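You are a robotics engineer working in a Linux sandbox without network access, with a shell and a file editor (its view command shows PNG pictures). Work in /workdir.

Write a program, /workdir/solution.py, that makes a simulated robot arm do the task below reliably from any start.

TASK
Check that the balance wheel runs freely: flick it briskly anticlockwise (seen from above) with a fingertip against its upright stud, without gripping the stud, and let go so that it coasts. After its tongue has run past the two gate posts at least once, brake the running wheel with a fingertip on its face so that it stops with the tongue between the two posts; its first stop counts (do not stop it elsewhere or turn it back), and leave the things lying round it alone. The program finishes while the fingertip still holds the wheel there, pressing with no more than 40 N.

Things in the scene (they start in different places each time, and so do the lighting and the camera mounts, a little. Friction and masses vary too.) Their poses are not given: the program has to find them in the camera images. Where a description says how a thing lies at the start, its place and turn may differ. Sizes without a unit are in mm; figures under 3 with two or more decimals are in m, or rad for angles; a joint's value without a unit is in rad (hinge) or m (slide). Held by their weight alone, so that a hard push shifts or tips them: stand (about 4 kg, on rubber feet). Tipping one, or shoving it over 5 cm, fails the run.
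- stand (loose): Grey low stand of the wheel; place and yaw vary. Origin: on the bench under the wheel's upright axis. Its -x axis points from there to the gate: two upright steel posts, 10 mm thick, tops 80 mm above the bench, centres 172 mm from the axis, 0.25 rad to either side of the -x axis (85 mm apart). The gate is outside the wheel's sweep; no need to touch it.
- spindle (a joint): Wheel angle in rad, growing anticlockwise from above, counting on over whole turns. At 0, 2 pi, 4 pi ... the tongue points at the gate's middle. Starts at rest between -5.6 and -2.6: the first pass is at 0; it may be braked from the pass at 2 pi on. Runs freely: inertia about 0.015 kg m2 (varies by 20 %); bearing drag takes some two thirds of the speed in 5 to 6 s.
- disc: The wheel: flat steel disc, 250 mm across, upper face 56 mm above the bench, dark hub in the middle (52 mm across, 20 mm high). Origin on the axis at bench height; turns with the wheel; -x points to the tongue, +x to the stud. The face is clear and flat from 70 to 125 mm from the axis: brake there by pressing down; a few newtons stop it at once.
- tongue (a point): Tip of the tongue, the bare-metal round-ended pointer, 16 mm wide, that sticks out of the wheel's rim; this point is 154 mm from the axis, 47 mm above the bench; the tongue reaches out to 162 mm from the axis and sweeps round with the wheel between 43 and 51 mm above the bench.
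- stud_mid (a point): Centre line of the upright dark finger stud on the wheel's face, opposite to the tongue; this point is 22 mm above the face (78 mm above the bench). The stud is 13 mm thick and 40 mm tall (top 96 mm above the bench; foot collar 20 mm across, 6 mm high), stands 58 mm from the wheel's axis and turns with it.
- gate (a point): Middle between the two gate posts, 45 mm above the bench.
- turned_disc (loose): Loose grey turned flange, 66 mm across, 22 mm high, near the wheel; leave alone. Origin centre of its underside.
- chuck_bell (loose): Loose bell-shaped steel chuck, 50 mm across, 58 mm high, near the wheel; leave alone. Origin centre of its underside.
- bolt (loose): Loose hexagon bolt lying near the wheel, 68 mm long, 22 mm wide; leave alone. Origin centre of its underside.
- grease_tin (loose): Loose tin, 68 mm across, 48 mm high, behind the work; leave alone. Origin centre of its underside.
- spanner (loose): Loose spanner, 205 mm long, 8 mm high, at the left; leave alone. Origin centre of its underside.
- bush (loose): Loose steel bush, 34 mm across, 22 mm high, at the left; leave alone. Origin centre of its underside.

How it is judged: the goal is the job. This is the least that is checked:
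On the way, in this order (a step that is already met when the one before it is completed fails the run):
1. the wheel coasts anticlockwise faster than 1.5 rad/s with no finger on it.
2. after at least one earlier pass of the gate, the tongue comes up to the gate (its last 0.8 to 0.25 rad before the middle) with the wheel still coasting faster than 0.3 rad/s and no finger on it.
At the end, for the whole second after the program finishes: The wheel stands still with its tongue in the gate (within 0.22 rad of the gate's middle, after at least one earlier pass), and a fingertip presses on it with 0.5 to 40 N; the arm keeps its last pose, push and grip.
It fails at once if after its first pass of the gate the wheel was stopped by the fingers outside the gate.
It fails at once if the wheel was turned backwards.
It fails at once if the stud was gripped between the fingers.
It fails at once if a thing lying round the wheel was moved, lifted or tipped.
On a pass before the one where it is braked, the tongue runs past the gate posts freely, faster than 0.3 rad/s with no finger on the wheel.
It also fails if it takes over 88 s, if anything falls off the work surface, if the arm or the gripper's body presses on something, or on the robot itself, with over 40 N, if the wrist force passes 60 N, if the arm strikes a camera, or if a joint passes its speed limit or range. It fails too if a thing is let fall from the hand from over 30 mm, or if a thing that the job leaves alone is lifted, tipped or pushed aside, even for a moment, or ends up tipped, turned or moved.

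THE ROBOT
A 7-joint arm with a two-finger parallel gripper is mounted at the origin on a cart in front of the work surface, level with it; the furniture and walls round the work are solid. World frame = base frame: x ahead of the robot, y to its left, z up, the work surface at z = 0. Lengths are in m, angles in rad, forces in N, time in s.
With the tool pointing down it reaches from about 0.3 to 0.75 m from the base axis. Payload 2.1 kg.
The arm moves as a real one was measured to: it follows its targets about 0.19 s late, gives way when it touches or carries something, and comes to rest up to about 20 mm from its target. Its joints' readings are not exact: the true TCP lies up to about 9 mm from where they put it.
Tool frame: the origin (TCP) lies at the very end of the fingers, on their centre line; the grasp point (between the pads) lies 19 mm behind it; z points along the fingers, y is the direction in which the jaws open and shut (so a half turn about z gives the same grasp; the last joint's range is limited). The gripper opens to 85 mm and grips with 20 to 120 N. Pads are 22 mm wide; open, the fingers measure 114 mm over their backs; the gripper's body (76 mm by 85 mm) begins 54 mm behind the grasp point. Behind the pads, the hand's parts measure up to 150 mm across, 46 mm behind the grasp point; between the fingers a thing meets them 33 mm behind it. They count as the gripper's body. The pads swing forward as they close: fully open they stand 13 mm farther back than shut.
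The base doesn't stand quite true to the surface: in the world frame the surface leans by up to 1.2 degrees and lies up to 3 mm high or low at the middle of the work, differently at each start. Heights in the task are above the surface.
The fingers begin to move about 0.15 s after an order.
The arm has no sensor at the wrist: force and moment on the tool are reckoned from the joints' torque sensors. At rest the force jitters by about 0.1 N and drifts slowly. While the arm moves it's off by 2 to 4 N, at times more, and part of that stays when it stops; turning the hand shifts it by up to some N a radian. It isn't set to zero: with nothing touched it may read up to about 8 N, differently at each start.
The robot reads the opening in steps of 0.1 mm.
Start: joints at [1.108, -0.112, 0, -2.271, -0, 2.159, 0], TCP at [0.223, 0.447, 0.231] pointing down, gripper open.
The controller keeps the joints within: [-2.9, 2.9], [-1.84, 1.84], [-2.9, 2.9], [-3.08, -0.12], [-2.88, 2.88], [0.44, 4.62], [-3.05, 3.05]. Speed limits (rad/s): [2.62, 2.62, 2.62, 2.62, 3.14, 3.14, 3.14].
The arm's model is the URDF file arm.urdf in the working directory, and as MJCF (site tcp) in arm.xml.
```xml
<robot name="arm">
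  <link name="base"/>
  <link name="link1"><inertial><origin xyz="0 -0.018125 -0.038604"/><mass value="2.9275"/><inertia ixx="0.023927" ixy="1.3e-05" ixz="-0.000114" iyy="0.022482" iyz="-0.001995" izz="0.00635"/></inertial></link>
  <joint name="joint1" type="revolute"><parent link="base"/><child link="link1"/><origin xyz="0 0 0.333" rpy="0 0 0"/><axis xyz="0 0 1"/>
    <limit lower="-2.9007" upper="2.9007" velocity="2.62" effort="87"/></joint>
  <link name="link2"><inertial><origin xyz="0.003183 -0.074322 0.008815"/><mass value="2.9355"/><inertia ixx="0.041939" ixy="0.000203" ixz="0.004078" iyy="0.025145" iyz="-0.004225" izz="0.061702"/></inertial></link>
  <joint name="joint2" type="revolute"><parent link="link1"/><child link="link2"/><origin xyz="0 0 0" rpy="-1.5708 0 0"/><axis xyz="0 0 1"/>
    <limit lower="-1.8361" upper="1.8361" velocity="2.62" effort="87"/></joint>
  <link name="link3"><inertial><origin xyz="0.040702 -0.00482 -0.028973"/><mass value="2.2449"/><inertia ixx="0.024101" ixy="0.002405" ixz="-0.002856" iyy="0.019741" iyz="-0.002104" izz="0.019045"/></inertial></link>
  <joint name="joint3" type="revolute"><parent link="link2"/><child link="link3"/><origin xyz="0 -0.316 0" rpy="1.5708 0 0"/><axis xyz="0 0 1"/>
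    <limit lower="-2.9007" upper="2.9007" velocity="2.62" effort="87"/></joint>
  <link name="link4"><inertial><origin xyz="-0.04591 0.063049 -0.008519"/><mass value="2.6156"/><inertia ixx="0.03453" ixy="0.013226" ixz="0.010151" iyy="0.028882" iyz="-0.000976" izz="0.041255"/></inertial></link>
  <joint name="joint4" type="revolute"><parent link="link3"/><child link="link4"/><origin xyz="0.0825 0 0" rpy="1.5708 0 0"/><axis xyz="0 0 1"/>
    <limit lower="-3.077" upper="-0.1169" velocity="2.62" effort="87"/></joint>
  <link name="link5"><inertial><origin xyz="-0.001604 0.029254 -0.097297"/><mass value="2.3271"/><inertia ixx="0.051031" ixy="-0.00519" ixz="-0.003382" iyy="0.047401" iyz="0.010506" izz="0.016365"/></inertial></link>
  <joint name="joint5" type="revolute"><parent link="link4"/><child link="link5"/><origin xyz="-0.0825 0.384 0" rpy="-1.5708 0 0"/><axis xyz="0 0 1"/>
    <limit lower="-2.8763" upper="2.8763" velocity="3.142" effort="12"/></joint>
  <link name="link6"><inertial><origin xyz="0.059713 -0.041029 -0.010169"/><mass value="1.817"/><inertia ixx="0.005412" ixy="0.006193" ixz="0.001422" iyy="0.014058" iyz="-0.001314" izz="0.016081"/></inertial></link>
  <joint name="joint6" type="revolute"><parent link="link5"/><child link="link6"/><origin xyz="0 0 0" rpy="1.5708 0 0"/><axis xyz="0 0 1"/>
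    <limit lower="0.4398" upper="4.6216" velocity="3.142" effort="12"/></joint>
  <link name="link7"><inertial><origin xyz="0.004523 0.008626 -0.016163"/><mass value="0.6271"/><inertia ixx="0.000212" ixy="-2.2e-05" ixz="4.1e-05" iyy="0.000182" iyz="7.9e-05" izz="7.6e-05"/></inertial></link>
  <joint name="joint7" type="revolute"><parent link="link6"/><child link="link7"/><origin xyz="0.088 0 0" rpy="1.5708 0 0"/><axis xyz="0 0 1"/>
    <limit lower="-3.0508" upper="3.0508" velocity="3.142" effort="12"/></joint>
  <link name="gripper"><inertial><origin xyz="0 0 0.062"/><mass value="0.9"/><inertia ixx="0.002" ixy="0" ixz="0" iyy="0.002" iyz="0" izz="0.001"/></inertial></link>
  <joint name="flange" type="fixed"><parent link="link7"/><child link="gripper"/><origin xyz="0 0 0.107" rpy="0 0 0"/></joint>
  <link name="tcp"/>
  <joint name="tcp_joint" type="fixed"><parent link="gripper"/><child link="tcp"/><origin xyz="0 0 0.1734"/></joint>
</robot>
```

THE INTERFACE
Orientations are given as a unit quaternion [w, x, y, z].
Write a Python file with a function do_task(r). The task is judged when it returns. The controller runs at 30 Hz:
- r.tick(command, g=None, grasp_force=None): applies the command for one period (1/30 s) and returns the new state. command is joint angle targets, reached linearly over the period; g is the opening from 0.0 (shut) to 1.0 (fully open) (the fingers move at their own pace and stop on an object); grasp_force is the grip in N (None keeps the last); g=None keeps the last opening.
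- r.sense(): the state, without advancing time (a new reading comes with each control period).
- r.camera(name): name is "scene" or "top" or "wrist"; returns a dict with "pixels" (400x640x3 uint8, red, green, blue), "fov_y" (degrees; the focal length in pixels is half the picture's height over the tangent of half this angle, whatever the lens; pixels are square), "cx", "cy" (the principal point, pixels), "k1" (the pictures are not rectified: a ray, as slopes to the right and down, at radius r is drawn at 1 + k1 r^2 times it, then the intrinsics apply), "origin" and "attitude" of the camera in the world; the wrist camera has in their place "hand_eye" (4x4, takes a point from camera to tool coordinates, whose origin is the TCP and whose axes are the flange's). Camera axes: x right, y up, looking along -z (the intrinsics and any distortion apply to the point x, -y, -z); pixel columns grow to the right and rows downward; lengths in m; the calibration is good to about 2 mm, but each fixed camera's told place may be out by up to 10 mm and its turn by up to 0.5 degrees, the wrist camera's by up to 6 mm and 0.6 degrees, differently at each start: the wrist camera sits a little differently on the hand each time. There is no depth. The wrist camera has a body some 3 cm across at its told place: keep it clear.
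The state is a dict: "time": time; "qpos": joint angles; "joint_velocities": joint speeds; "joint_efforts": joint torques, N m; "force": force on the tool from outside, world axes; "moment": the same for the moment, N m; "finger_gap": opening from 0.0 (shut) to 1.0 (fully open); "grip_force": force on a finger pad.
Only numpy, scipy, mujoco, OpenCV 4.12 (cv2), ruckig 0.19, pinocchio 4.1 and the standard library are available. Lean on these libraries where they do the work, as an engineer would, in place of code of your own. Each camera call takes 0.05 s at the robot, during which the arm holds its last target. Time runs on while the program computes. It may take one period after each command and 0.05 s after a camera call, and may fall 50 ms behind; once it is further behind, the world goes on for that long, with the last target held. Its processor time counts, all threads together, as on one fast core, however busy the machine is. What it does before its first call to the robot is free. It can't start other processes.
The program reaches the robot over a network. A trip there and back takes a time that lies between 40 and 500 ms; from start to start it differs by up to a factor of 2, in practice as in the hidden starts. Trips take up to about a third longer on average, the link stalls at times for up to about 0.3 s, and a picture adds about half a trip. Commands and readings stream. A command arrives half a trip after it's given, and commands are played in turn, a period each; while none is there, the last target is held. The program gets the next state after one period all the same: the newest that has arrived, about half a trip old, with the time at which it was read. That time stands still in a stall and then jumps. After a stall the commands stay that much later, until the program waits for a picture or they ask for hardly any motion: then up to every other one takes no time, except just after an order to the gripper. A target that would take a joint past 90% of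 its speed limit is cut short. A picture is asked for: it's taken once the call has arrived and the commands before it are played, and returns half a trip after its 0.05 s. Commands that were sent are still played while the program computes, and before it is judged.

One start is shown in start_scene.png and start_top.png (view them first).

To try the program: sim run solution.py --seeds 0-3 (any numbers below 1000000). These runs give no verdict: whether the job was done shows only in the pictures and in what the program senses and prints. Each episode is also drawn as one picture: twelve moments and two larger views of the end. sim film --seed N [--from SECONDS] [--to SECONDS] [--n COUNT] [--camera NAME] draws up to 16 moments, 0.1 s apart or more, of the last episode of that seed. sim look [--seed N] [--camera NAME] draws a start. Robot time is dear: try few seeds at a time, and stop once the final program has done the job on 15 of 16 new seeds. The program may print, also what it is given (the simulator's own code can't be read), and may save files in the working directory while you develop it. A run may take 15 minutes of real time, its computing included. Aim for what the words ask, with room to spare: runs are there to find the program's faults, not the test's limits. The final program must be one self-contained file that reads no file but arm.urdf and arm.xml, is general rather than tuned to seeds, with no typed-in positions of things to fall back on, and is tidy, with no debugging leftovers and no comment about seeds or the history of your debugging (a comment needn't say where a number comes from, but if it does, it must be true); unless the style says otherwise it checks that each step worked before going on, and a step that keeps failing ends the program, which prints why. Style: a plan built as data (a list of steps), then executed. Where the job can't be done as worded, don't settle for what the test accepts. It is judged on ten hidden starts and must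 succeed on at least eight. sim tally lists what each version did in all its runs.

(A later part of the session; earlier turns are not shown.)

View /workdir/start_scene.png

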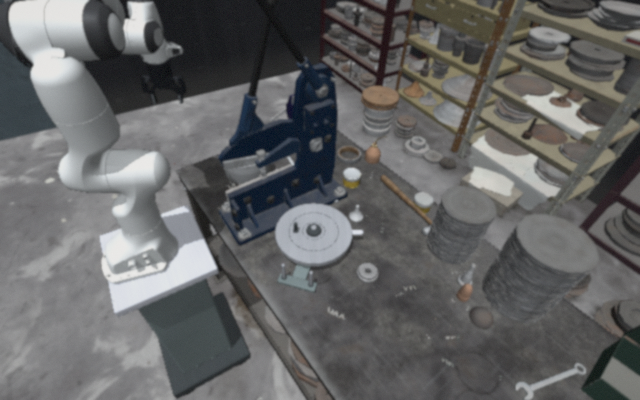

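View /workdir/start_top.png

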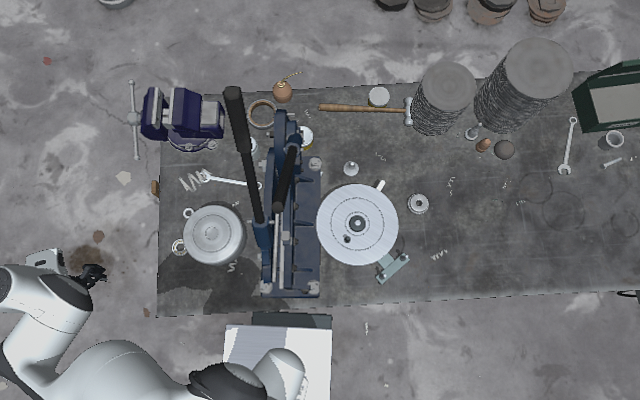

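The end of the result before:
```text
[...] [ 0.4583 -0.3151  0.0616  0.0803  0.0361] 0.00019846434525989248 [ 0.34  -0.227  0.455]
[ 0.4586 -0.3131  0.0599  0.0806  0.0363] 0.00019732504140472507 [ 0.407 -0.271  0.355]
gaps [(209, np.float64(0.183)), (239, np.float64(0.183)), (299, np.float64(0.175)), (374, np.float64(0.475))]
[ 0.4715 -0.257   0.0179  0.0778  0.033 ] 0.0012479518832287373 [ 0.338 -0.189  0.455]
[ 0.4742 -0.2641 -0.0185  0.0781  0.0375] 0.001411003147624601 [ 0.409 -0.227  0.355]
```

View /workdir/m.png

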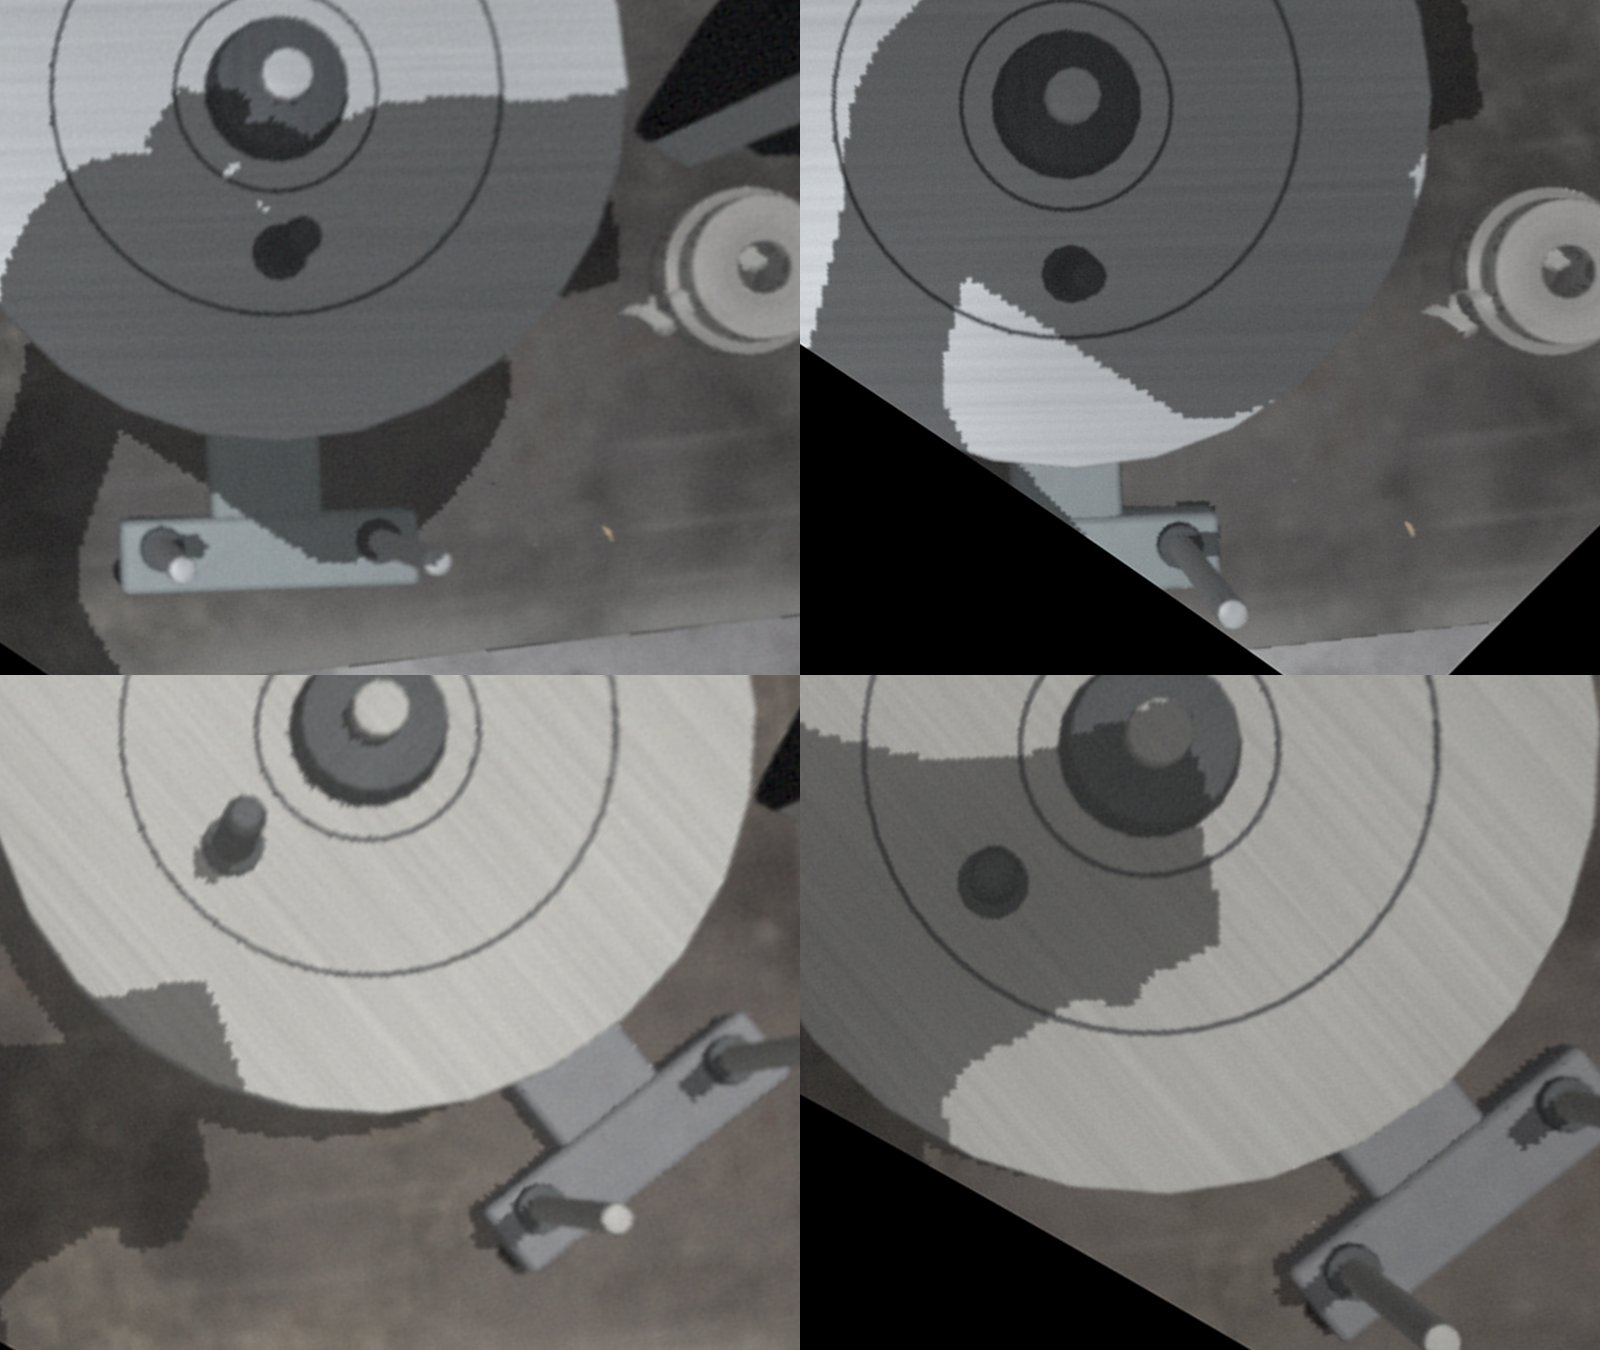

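```bash
cd /workdir; cat > solution.py <<'E'
"""Flick the balance wheel, let it coast past the gate, and brake it with the tongue in the gate.

The shut fingers serve as one fingertip. The wheel is found with the top camera and measured
with the wrist camera; the height of its face is felt. The flick and the brake stroke are both
tried in the air first, so that the arm's lag and friction are known when they matter. While
the wheel coasts, the wrist camera follows the stud to time the brake stroke.

Angles of the stud, the tongue and the gate are world directions seen from the wheel's axis.
"""
from collections import namedtuple

import cv2
import mujoco
import numpy as np
from scipy.ndimage import gaussian_filter1d, map_coordinates
from scipy.optimize import least_squares
from scipy.spatial.transform import Rotation

cv2.setNumThreads(1)

DT = 1 / 30
TURN = 2 * np.pi
UP = np.array([0.0, 0.0, 1.0])
TIME_LIMIT = 86.0

# The wheel and its stand. Heights are relative to the wheel's face.
FACE_HEIGHT = 0.056             # above the bench
WHEEL_RADIUS = 0.125
HUB_RADIUS = 0.026
RING_RADII = (0.080, 0.036)     # the dark lines engraved in the face
STUD_ORBIT = 0.058
STUD_RADIUS = 0.0065
PLATE_Z = -0.044                # the T-shaped plate that carries the gate posts
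GATE_HALF_ANGLE = 0.22
DRAG_RATE = 0.195               # share of its speed that the wheel loses per second

# The hand.
FINGER_HALF = 0.0145            # from the TCP to the back of a shut finger
LOOK_HEIGHT = 0.17
CLEAR_HEIGHT = 0.065            # the fingertip passes over the stud

# The flick: a straight push with the back of one finger.
FLICK_HEIGHT = 0.020
FLICK_OFFSET = 0.055            # from the axis to the line of the push
FLICK_MEET = 0.45               # the stud is met this angle before the line's middle
FLICK_LEAN = 0.2                # keeps the wrist away from the bench shear on the left
RUN_UP = 0.030
RUN_UP_SPEED = 0.045
SWING_TIME = 0.7
GATE_SPEED = 1.0                # wanted speed of the wheel when it is braked, rad/s

# The brake: a short stroke down onto the face.
BRAKE_RADIUS = 0.100
HOVER_GAP = 0.009
BRAKE_STROKE = 0.022
BRAKE_AIM = -0.02               # tongue from the gate's middle at first touch
PICTURE_AGE = 0.06              # age of a picture by the newest state when the call returns
HOLD_FORCE = (3.0, 15.0)


class StepFailed(Exception):
    """A step did not do what it should."""


def require(condition, why):
    if not condition:
        raise StepFailed(why)


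def wrap(angle):
    return (angle + np.pi) % TURN - np.pi


def heading(angle):
    """Level unit vector(s) in the given direction(s)."""
    return np.stack([np.cos(angle), np.sin(angle), np.zeros_like(angle)], axis=-1)


def ease(seconds):
    """Minimum-jerk progress from 0 to 1, one value for each control period."""
    count = max(1, round(seconds / DT))
    u = np.arange(1, count + 1) / count
    return u ** 3 * (10 - 15 * u + 6 * u * u)


# ------------------------------------------------------------------------------------ the arm

def pose(point, yaw, lean=0.0):
    """Hand pointing down, its x axis towards yaw, its top leaning to the right by lean."""
    return np.array([*point, yaw, lean])


def raised(target, height):
    return target + [0, 0, height, 0, 0]


class Arm:
    """Kinematics, motion and senses of the robot."""

    FREE_JOINTS = [0, 1, 3, 4, 5, 6]    # joint 3 stays at zero

    def __init__(self, robot):
        self.robot = robot
        self.model = mujoco.MjModel.from_xml_path("arm.xml")
        self.data = mujoco.MjData(self.model)
        self.state = robot.sense()
        self.joints = np.array(self.state["qpos"])
        self.target = None

    @property
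    def time(self):
        return self.state["time"]

    def frame(self, joints=None):
        """Place and axes of the tool, as read unless joints are given."""
        self.data.qpos[:] = self.state["qpos"] if joints is None else joints
        mujoco.mj_kinematics(self.model, self.data)
        return self.data.site_xpos[0].copy(), self.data.site_xmat[0].reshape(3, 3).copy()

    def tip(self):
        return self.frame()[0]

    def solve(self, target):
        axes = Rotation.from_euler("xzx", [np.pi, target[3], target[4]]).as_matrix()
        joints, jacobian = self.joints.copy(), np.zeros((6, 7))
        joints[2] = 0.0
        for _ in range(50):
            place, now = self.frame(joints)
            error = np.r_[target[:3] - place, Rotation.from_matrix(axes @ now.T).as_rotvec()]
            if np.abs(error).max() < 1e-5:
                break
            mujoco.mj_comPos(self.model, self.data)
            mujoco.mj_jacSite(self.model, self.data, jacobian[:3], jacobian[3:], 0)
            step = np.linalg.solve(jacobian[:, self.FREE_JOINTS], error)
            joints[self.FREE_JOINTS] += step / max(1.0, np.abs(step).max() / 0.3)
        low, high = self.model.jnt_range.T
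        require(np.abs(error).max() < 1e-3 and np.all((low < joints) & (joints < high)),
                f"the arm cannot reach {target.round(2)}")
        return joints

    def send(self, joints):
        self.joints = joints
        self.state = self.robot.tick(joints, g=0.0, grasp_force=40.0)

    def hold(self, seconds):
        for _ in range(round(seconds / DT)):
            self.send(self.joints)

    def move_joints(self, joints, seconds):
        start = self.joints
        for u in ease(seconds):
            self.send(start + u * (joints - start))

    def follow(self, targets):
        """Play one target each period; return the times and tip places read meanwhile."""
        times, places = [], []
        for target in targets:
            self.target = target
            self.send(self.solve(target))
            times.append(self.time)
            places.append(self.tip())
        return np.array(times), np.array(places)

    def move(self, target, seconds=None):
        """Straight move; without a duration, at an easy pace."""
        change = target - self.target
        if seconds is None:
            seconds = max(0.5 + np.linalg.norm(change[:3]) / 0.25, 0.3 + abs(change[3]) / 1.4)
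        self.follow(self.target + ease(seconds)[:, None] * change)

    def push(self):
        """Upward force on the tool, with the sensor's offset still in it."""
        return self.state["force"][2]

    def mean_push(self, seconds):
        readings = []
        for _ in range(round(seconds / DT)):
            self.send(self.joints)
            readings.append(self.push())
        return float(np.mean(readings))

    def look(self, camera):
        picture = self.robot.camera(camera)
        self.state = self.robot.sense()
        return View(picture, *self.frame())


# ------------------------------------------------------------------------------------- vision

class View:
    """A picture that is sampled at world points, as log brightness, which tames shadows."""

    def __init__(self, picture, tool_place, tool_axes):
        self.picture = picture
        self.image = np.log(cv2.cvtColor(picture["pixels"], cv2.COLOR_RGB2GRAY) + np.float32(5))
        self.focal = self.image.shape[0] / 2 / np.tan(np.radians(picture["fov_y"]) / 2)
        if "hand_eye" in picture:
            mount = np.asarray(picture["hand_eye"])
            self.axes = tool_axes @ mount[:3, :3]
            self.origin = tool_place + tool_axes @ mount[:3, 3]
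        else:
            self.axes = Rotation.from_quat(np.roll(picture["attitude"], -1)).as_matrix()
            self.origin = np.asarray(picture["origin"])

    def sample(self, points):
        """Log brightness at the points; NaN where they are outside the picture."""
        local = (points - self.origin) @ self.axes
        x, y = local[..., 0] / -local[..., 2], local[..., 1] / local[..., 2]
        scale = self.focal * (1 + self.picture["k1"] * np.minimum(x * x + y * y, 2.0))
        pixels = [self.picture["cy"] + scale * y, self.picture["cx"] + scale * x]
        return map_coordinates(self.image, pixels, order=1, cval=np.nan)

    def slide(self, points, height):
        """Move points along their lines of sight to the given height."""
        rays = points - self.origin
        return self.origin + rays * ((height - self.origin[2]) / rays[:, 2])[:, None]


def match_round(view, centre, reach, step, size, pattern, prepare):
    """Best place and score of a round pattern on the level plane within reach of centre."""
    margin = round(size / step)
    count = round(reach / step) + margin
    x, y = np.meshgrid(*[np.arange(-count, count + 1) * step] * 2, indexing="ij")
    points = centre + np.dstack([x, y, np.zeros_like(x)])
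    image = view.sample(points)
    image = prepare(np.nan_to_num(image, nan=np.nanmedian(image)))
    middle = slice(count - margin, count + margin + 1)
    template = pattern(np.hypot(x, y)[middle, middle]).astype(np.float32)
    scores = cv2.matchTemplate(image, template, cv2.TM_CCOEFF_NORMED)
    row, column = np.unravel_index(scores.argmax(), scores.shape)
    return points[row + margin, column + margin], scores.max()


def find_disc(view):
    """Rough centre of the face: a bright disc with a dark hub, anywhere in the arm's reach."""
    centre, score = match_round(view, np.array([0.4, 0.0, FACE_HEIGHT]), 0.55, 0.004, 0.148,
                                lambda r: (r > HUB_RADIUS) & (r < WHEEL_RADIUS), lambda im: im)
    require(score > 0.5, "the top camera does not see the wheel")
    return centre


def fit_rings(view, guess, reach):
    """Centre of the face, in all three directions, from its engraved rings."""
    def thin_lines(image):
        lines = cv2.morphologyEx(image, cv2.MORPH_BLACKHAT, np.ones((5, 5), np.uint8))
        return np.minimum(lines, 0.3)

    def rings(r):
        return sum(np.exp(-0.5 * ((r - radius) / 0.0025) ** 2) for radius in RING_RADII)

    centre, _ = match_round(view, guess, reach, 0.001, 0.088, rings, thin_lines)
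    spokes = heading(np.linspace(0, TURN, 90, endpoint=False))
    for width in (0.009, 0.005):
        points, radii = [], []
        for radius in RING_RADII:
            along = radius + np.arange(-width, width, 0.00025)
            level = view.sample(centre + spokes[:, None] * along[:, None])
            depth = np.nan_to_num(np.minimum(level[:, :-16], level[:, 16:]) - level[:, 8:-8])
            seen = depth.max(axis=1) > 0.1
            points.append((centre + spokes * along[8:-8][depth.argmax(axis=1), None])[seen])
            radii.append(np.full(seen.sum(), radius))
        points, radii = np.vstack(points), np.concatenate(radii)
        require(len(radii) > 40, "the wrist camera does not see the wheel's rings")
        fit = least_squares(
            lambda c: np.linalg.norm(view.slide(points, c[2]) - c, axis=1) - radii,
            centre, loss="cauchy", f_scale=0.0007)
        centre = fit.x
    require(np.sum(np.abs(fit.fun) < 0.001) > 40, "the wheel's rings do not fit")
    return centre


def spun(centre, points, angles):
    """World places of points given in a frame on the axis, for each turn of that frame."""
    ahead, left = heading(angles)[:, None], heading(angles + np.pi / 2)[:, None]
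    return centre + points[:, :1] * ahead + points[:, 1:2] * left + points[:, 2:] * UP


def gate_outline():
    """Points on the edges of the gate's plate and of the posts' feet, and the way to dark."""
    edges = [((0.183, 0.002), (0.183, 0.056), (1, 0), 10),
             ((0.154, 0.027), (0.154, 0.056), (-1, 0), 6),
             ((0.157, 0.059), (0.180, 0.059), (0, 1), 10),
             ((0.141, 0.022), (0.152, 0.022), (0, 1), 6)]
    points = [np.linspace([*a, 0], [*b, 0], n) for a, b, _, n in edges]
    darkwards = [np.tile([*way, 0], (n, 1)) for _, _, way, n in edges]
    around = heading(np.linspace(0, TURN, 10, endpoint=False))
    points.append(0.172 * heading(0.25) + 0.0085 * around)
    darkwards.append(-around)
    points, darkwards = np.vstack(points) + PLATE_Z * UP, np.vstack(darkwards)
    mirror = [1, -1, 1]
    return np.vstack([points, points * mirror]), np.vstack([darkwards, darkwards * mirror])


def find_gate(view, centre, blur):
    """Direction of the gate and how well its outline matches there (at most 1)."""
    points, darkwards = gate_outline()
    angles = np.arange(0, TURN, 0.004)
    contrast = (view.sample(spun(centre, points - blur * darkwards, angles))
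                - view.sample(spun(centre, points + blur * darkwards, angles)))
    scores = np.clip(np.nan_to_num(contrast) / 0.3, -1, 1).mean(axis=1)
    scores = gaussian_filter1d(scores, 2, mode="wrap")
    return angles[scores.argmax()], scores.max()


def stud_body():
    """Points that fill the stud and its collar, with the stud in direction zero."""
    around = heading(np.linspace(0, TURN, 8, endpoint=False))
    slices = [(0.0095, 0.003), (0.008, 0.006), (0.006, 0.014), (0.004, 0.022), (0.006, 0.030),
              (0.003, 0.040), (0.006, 0.039)]
    return np.vstack([[STUD_ORBIT, 0, z] + radius * around for radius, z in slices])


def find_stud(view, centre):
    """Direction of the darkest stud-shaped patch and how much darker it is than beside it."""
    angles = np.linspace(0, TURN, 628, endpoint=False)
    level = view.sample(spun(centre, stud_body(), angles)).mean(axis=1)
    level = gaussian_filter1d(level, 1.5, mode="wrap")
    index = np.nan_to_num(level, nan=np.inf).argmin()
    contrast = np.minimum(np.roll(level, 25), np.roll(level, -25)) - level
    return angles[index], np.nan_to_num(contrast[index])


# ------------------------------------------------------------------------- the coasting wheel

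class Coast(namedtuple("Coast", "time angle speed rate")):
    """A wheel that has the given angle and speed at the given time and slows by viscous drag."""

    def angle_at(self, time):
        return self.angle + self.speed / self.rate * (1 - np.exp(-self.rate * (time - self.time)))

    def speed_at(self, angle):
        return self.speed - self.rate * (angle - self.angle)

    def time_at(self, angle):
        return self.time - np.log(self.speed_at(angle) / self.speed) / self.rate


def fit_coast(sightings):
    """Fit to (time, angle) sightings of the stud; None until enough of them agree."""
    if len(sightings) < 4:
        return None
    times, angles = np.array(sightings).T
    angles = angles[0] + np.r_[0, np.cumsum((np.diff(angles) + 1.0) % TURN - 1.0)]

    def misfit(x):
        return np.r_[(Coast(times[-1], *x).angle_at(times) - angles) / 0.02,
                     (x[2] - DRAG_RATE) / 0.03]

    speed = np.median((np.diff(angles) / np.diff(times))[-5:])
    fit = least_squares(misfit, [angles[-1], speed, DRAG_RATE], loss="soft_l1", max_nfev=25)
    agreeing = np.sum(np.abs(fit.fun[:-1]) < 3)
    return Coast(times[-1], *fit.x) if agreeing >= max(4, 0.7 * len(times)) else None


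class Flick:
    """The straight push that starts the wheel, with the corrections learnt by trying it."""

    def __init__(self, centre, stud, wheel_speed, near_yaw):
        self.centre, self.wheel_speed = centre, wheel_speed
        self.middle = stud + FLICK_MEET
        self.out, self.ahead = heading(self.middle), heading(self.middle + np.pi / 2)
        self.yaw = near_yaw + wrap(2 * (self.middle - near_yaw)) / 2
        self.peak = 1.15 * wheel_speed * STUD_ORBIT
        self.shift = np.zeros(3)

    def path(self):
        """Targets: a slow run-up, a swing through the stud, and a rise out of its way."""
        swing = np.arange(DT, SWING_TIME + DT / 2, DT) / SWING_TIME
        floor = RUN_UP_SPEED * np.minimum(1, 2 - 2 * swing)
        speeds = np.r_[np.full(round(RUN_UP / RUN_UP_SPEED / DT), RUN_UP_SPEED),
                       floor + (self.peak - floor) * np.sin(np.pi * swing) ** 2, np.zeros(6)]
        along = np.cumsum(speeds) * DT
        along += 0.013 - FINGER_HALF - STUD_RADIUS - along[speeds.argmax()]
        rise = ease(0.45) * (CLEAR_HEIGHT + 0.01 - FLICK_HEIGHT)
        height = FLICK_HEIGHT + np.r_[np.zeros(len(along) - len(rise)), rise]
        points = (self.centre + self.shift + FLICK_OFFSET * self.out
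                  + along[:, None] * self.ahead + height[:, None] * UP)
        return np.array([pose(point, self.yaw, FLICK_LEAN) for point in points])

    def outcome(self, times, places):
        """What a push along the read path gives: the wheel's coast and the path's error."""
        times, first = np.unique(times, return_index=True)
        places = places[first] - self.centre
        along = places @ self.ahead + FINGER_HALF + STUD_RADIUS
        near = (along > -STUD_ORBIT * np.sin(FLICK_MEET)) & (along < 0.4 * STUD_ORBIT)
        require(near.sum() >= 3, "the finger did not run through the flick")
        angles = np.arcsin(np.clip(along / STUD_ORBIT, -0.6, 0.6))
        speeds = np.gradient(angles, times)
        best = speeds.argmax()
        error = ((places[near] @ self.out).mean() - FLICK_OFFSET) * self.out
        error += (places[near, 2].mean() - FLICK_HEIGHT) * UP
        error += (along[best] - 0.3 * STUD_ORBIT) * self.ahead * 0
        return Coast(times[best], self.middle + angles[best], speeds[best], DRAG_RATE), error


# ------------------------------------------------------------------------------------ the job

class Job:
    """The steps of the job and what they have found out so far."""

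    def __init__(self, robot):
        self.arm = Arm(robot)
        self.centre = self.gate = self.stud = None
        self.surveys = []           # (centre, gate) from each look with the wrist camera
        self.face_z = None          # the tip's height reading when it touches the face
        self.hover = None           # target that puts the tip HOVER_GAP above the face
        self.drop_curve = None      # (depths, delays) of the brake stroke
        self.flick = None
        self.release = None         # the coast expected from the flick
        self.seen_centre = None     # the face's centre as the camera sees it from the hover
        self.free_push = None

    @property
    def azimuth(self):
        return np.arctan2(self.centre[1], self.centre[0])

    def brake_spot(self, height):
        """On the far side, where the arm's give lies along the radius and cannot turn the wheel."""
        return pose(self.centre + BRAKE_RADIUS * heading(self.azimuth) + height * UP, self.azimuth)

    def look_pose(self, side):
        """Above the axis, with the gate to the left (1) or right (-1) of the camera."""
        turn = np.clip(wrap(self.gate - self.azimuth - np.pi), -0.3, 1.0)
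        return pose(self.centre + LOOK_HEIGHT * UP, self.azimuth + turn + side * np.pi / 2)

    def find_wheel(self):
        view = self.arm.look("top")
        self.centre = find_disc(view)
        self.gate, _ = find_gate(view, self.centre, 0.004)

    def cross_over(self):
        """Swing round with the arm folded, inside the levers of the bench shear."""
        arm = self.arm
        start = arm.joints[0]
        folded = arm.solve(pose(0.22 * heading(start) + 0.41 * UP, start))
        arm.move_joints(folded, 1.5)
        end = self.azimuth - 0.3
        arm.target = pose(0.22 * heading(end) + 0.41 * UP, end)
        arm.move_joints(np.r_[end, folded[1:]], 2.0)
        arm.hold(0.2)
        require(np.linalg.norm(arm.tip() - arm.target[:3]) < 0.05, "the arm was held up")

    def survey(self, side):
        """Measure wheel, gate and stud; looks from opposite sides cancel the camera's offset."""
        self.arm.move(self.look_pose(side))
        self.arm.hold(0.7)
        view = self.arm.look("wrist")
        centre = fit_rings(view, self.centre, 0.04)
        gate, match = find_gate(view, centre, 0.002)
        stud, contrast = find_stud(view, centre)
        print("survey", centre.round(4), gate, match, stud, contrast, "was", self.centre, self.gate)
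        require(match > 0.3, "the wrist camera does not see the gate")
        require(contrast > 0.2, "the wrist camera does not see the stud")
        self.surveys.append((centre, gate))
        centres, gates = zip(*self.surveys)
        require(abs(wrap(gates[0] - gate)) < 0.1, "the two looks at the gate disagree")
        self.centre = np.mean(centres, axis=0)
        self.gate = gate + np.mean(wrap(np.array(gates) - gate))
        self.stud = stud
        if self.face_z is not None:
            self.centre[2] = self.face_z

    def feel_face(self):
        """Touch the resting wheel lightly at the brake spot to learn its height."""
        arm = self.arm
        arm.move(self.brake_spot(CLEAR_HEIGHT))
        arm.move(self.brake_spot(0.025), 0.6)
        arm.hold(0.3)
        free = arm.mean_push(0.2)
        heights = []
        while not (arm.push() - free > 3.5 and len(heights) > 5
                   and heights[-5] - heights[-1] < 0.001):
            require(arm.target[2] > self.centre[2] - 0.035 and arm.push() - free < 20,
                    "the fingertip did not find the face")
            heights.append(arm.follow([raised(arm.target, -0.016 * DT)])[1][0, 2])
        self.face_z = self.centre[2] = heights[-1]
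        arm.move(self.brake_spot(CLEAR_HEIGHT + 0.02), 0.9)

    def brake_stroke(self):
        """Step down and wait; return the times and the tip's places."""
        shares = np.minimum(1, np.arange(1, 22) / 3)
        return self.arm.follow([raised(self.arm.target, -BRAKE_STROKE * u) for u in shares])

    def try_stroke(self):
        """Try the brake stroke in the air: how far has the tip dropped after how long?"""
        arm, spare = self.arm, 0.03
        wanted = self.brake_spot(HOVER_GAP + spare)
        arm.move(self.brake_spot(CLEAR_HEIGHT + spare), 0.5)
        arm.move(wanted, 0.7)
        arm.hold(0.6)
        arm.look("wrist")
        start, top = arm.time, arm.tip()[2]
        times, places = self.brake_stroke()
        depths = np.maximum.accumulate(top - places[:, 2])
        print("stroke", top - wanted[2], depths.round(4), (times - start).round(3))
        require(np.diff(np.r_[start, times]).max() < 0.1, "the link stalled")
        require(depths[-1] > HOVER_GAP + 0.006, "the brake stroke falls short")
        self.hover = HOVER_GAP - (top - wanted[2])
        self.drop_curve = depths, times - start
        arm.move(self.brake_spot(CLEAR_HEIGHT + spare), 0.5)

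    def run_flick(self, spare):
        """Play the flick, spare above its place; return the wheel's coast and the path's error."""
        arm, path = self.arm, raised(self.flick.path(), spare)
        arm.move(raised(path[0], CLEAR_HEIGHT + 0.01 - FLICK_HEIGHT))
        arm.move(path[0], 0.7)
        arm.hold(0.3)
        times, places = arm.follow(path)
        return times, places - spare * UP

    def try_flick(self):
        """Try the flick above the stud until its line and speed are right."""
        first_pass = (self.gate - self.stud - np.pi - 1.5) % TURN + 1.5
        self.brake_angle = self.stud + first_pass + TURN
        wheel_speed = GATE_SPEED + DRAG_RATE * (first_pass + TURN - 0.85)
        flick = self.flick = Flick(self.centre, self.stud, wheel_speed, self.azimuth)
        for _ in range(4):
            coast, error = flick.outcome(*self.run_flick(0.04))
            print("try", wheel_speed, coast, error.round(4), coast.angle - flick.middle)
            flick.shift -= error
            flick.peak *= np.clip(wheel_speed / coast.speed, 0.8, 1.25)
            if np.linalg.norm(error) < 0.003 and abs(coast.speed / wheel_speed - 1) < 0.08:
                return
        raise StepFailed("the arm does not repeat the flick")

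    def flick_wheel(self):
        arm = self.arm
        self.release, error = self.flick.outcome(*self.run_flick(0.0))
        print("flick", self.release, error.round(4))
        arm.move(self.brake_spot(CLEAR_HEIGHT + self.hover - HOVER_GAP), 1.1)
        arm.move(self.brake_spot(self.hover), 0.7)
        arm.hold(0.4)

    def watch_and_brake(self):
        arm = self.arm
        self.seen_centre = fit_rings(arm.look("wrist"), self.centre, 0.02)
        sightings, calls = [], []
        while True:
            require(arm.time < self.release.time + 14, "the wheel does not come round")
            before = arm.time
            view = arm.look("wrist")
            calls.append(arm.time - before)
            stud, contrast = find_stud(view, self.seen_centre)
            if contrast > 0.3 and calls[-1] < min(calls) + 0.08:
                sightings.append((arm.time - PICTURE_AGE, stud))
            coast = fit_coast(sightings)
            gap = arm.tip()[2] - self.face_z
            print(round(arm.time, 3), round(stud, 3), round(contrast, 2), round(gap, 4), coast and np.round(coast, 3))
            if coast is None:
                continue
            turns = round((self.release.angle - coast.angle_at(self.release.time)) / TURN)
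            coast = coast._replace(angle=coast.angle + turns * TURN)
            goal = self.brake_angle
            while coast.speed_at(goal + TURN) > 0.65 or coast.angle > goal:
                goal += TURN
            if coast.speed_at(goal) < 0.35:
                continue
            fire = coast.time_at(goal + BRAKE_AIM) - np.interp(gap, *self.drop_curve)
            if fire - arm.time < np.median(calls) + 0.03:
                break
        self.free_push = arm.push()
        while arm.time < fire - DT / 2:
            arm.send(arm.joints)
        print("fire", fire, arm.time, "speed", coast.speed_at(goal), "goal", goal, coast.time_at(goal))
        self.brake_stroke()

    def check_stop(self):
        arm = self.arm
        force = arm.mean_push(0.3) - self.free_push
        view = arm.look("wrist")
        stud, contrast = find_stud(view, fit_rings(view, self.centre, 0.02))
        print("end", force, wrap(stud + np.pi - self.gate), contrast, arm.tip()[2] - self.face_z)


Step = namedtuple("Step", "name action arguments tries")

PLAN = [
    Step("find the wheel", Job.find_wheel, (), 3),
    Step("swing over to the wheel", Job.cross_over, (), 1),
    Step("look from one side", Job.survey, (1,), 3),
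    Step("feel the face", Job.feel_face, (), 1),
    Step("try the brake stroke", Job.try_stroke, (), 3),
    Step("look from the other side", Job.survey, (-1,), 3),
    Step("try the flick", Job.try_flick, (), 1),
    Step("flick the wheel", Job.flick_wheel, (), 1),
    Step("brake the wheel", Job.watch_and_brake, (), 1),
    Step("check the stop", Job.check_stop, (), 1),
]


def do_task(r):
    job = Job(r)
    for step in PLAN:
        print(job.arm.time, step.name)
        for _ in range(step.tries):
            try:
                step.action(job, *step.arguments)
                break
            except StepFailed as failure:
                print(f"{step.name}: {failure}")
        else:
            print(f"Stopped: could not {step.name}.")
            return
E
cat > dev.py <<'E'
import pickle, traceback
exec(open('solution.py').read())
_do=do_task
class Rec:
    def __init__(s,r): s.r=r;s.log=[];s.pics=[]
    def sense(s): return s.r.sense()
    def tick(s,q,**k):
        st=s.r.tick(q,**k);s.log.append((q,st));return st
    def camera(s,n):
        c=s.r.camera(n);s.pics.append((n,c,s.r.sense()));return c
def do_task(r):
    R=Rec(r)
    try:_do(R)
    except Exception: print(traceback.format_exc())
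    R.camera('scene')
    n='d/run_%d.pkl'%int(R.pics[0][1]['origin'][0]*1e5);print(n)
    pickle.dump((R.log,R.pics),open(n,'wb'))
E
cat > off.py <<'E'
from solution import *
import pickle,glob,time
class F:
    def sense(s):return {'qpos':np.zeros(7)}
A=Arm(F())
def view(p): return View(p[1],*A.frame(p[2]['qpos']))
if __name__=='__main__':
  for f in sorted(glob.glob('d/p2*')):
    log,pics=pickle.load(open(f,'rb'))
    v=view(pics[0]);c=find_disc(v);print(c,find_gate(v,c,.004),find_stud(v,c))
    for k in (2,3,4,5):
        t=time.time();v=view(pics[k]);cc=fit_rings(v,c,.04);t1=time.time();s=find_stud(v,cc);t2=time.time();print(cc.round(4),find_gate(v,cc,.002),s,t1-t,t2-t1)
E
python3 off.py
```

```text
[ 0.456 -0.3    0.056] (np.float64(3.172), np.float32(0.91825616)) (np.float64(3.141592653589793), np.float32(0.6884985))
[ 0.4579 -0.3147  0.0632] (np.float64(3.184), np.float32(0.74693197)) (np.float64(3.141592653589793), np.float32(0.46990418)) 0.012280941009521484 0.002554655075073242
[ 0.4579 -0.3147  0.063 ] (np.float64(3.184), np.float32(0.73980767)) (np.float64(5.502789679854733), np.float32(0.82429767)) 0.011807680130004883 0.002519845962524414
[ 0.4583 -0.3127  0.0619] (np.float64(5.984), np.float32(0.25715974)) (np.float64(3.131587581444603), np.float32(0.5559013)) 0.01137232780456543 0.002474069595336914
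[ 0.4582 -0.3104  0.0609] (np.float64(5.696), np.float32(0.15780568)) (np.float64(5.142607082627878), np.float32(0.022952557)) 0.011148691177368164 0.0023686885833740234
[ 0.46  -0.252  0.056] (np.float64(3.8080000000000003), np.float32(0.70317155)) (np.float64(2.311171665538988), np.float32(0.71772146))
[ 0.4694 -0.2824  0.0625] (np.float64(3.8200000000000003), np.float32(0.22438191)) (np.float64(2.281156449103417), np.float32(0.555078)) 0.013664007186889648 0.004718303680419922
[ 0.4693 -0.2822  0.0631] (np.float64(3.8200000000000003), np.float32(0.23888834)) (np.float64(5.382728814112448), np.float32(0.75596476)) 0.021958589553833008 0.004418134689331055
[ 0.4692 -0.2808  0.0617] (np.float64(3.8200000000000003), np.float32(0.1886739)) (np.float64(5.963022998533493), np.float32(0.25536633)) 0.02280735969543457 0.003971576690673828
[ 0.4685 -0.2792  0.0608] (np.float64(0.372), np.float32(0.17779557)) (np.float64(5.712896194903732), np.float32(0.0041365623)) 0.02008676528930664 0.005470991134643555
```

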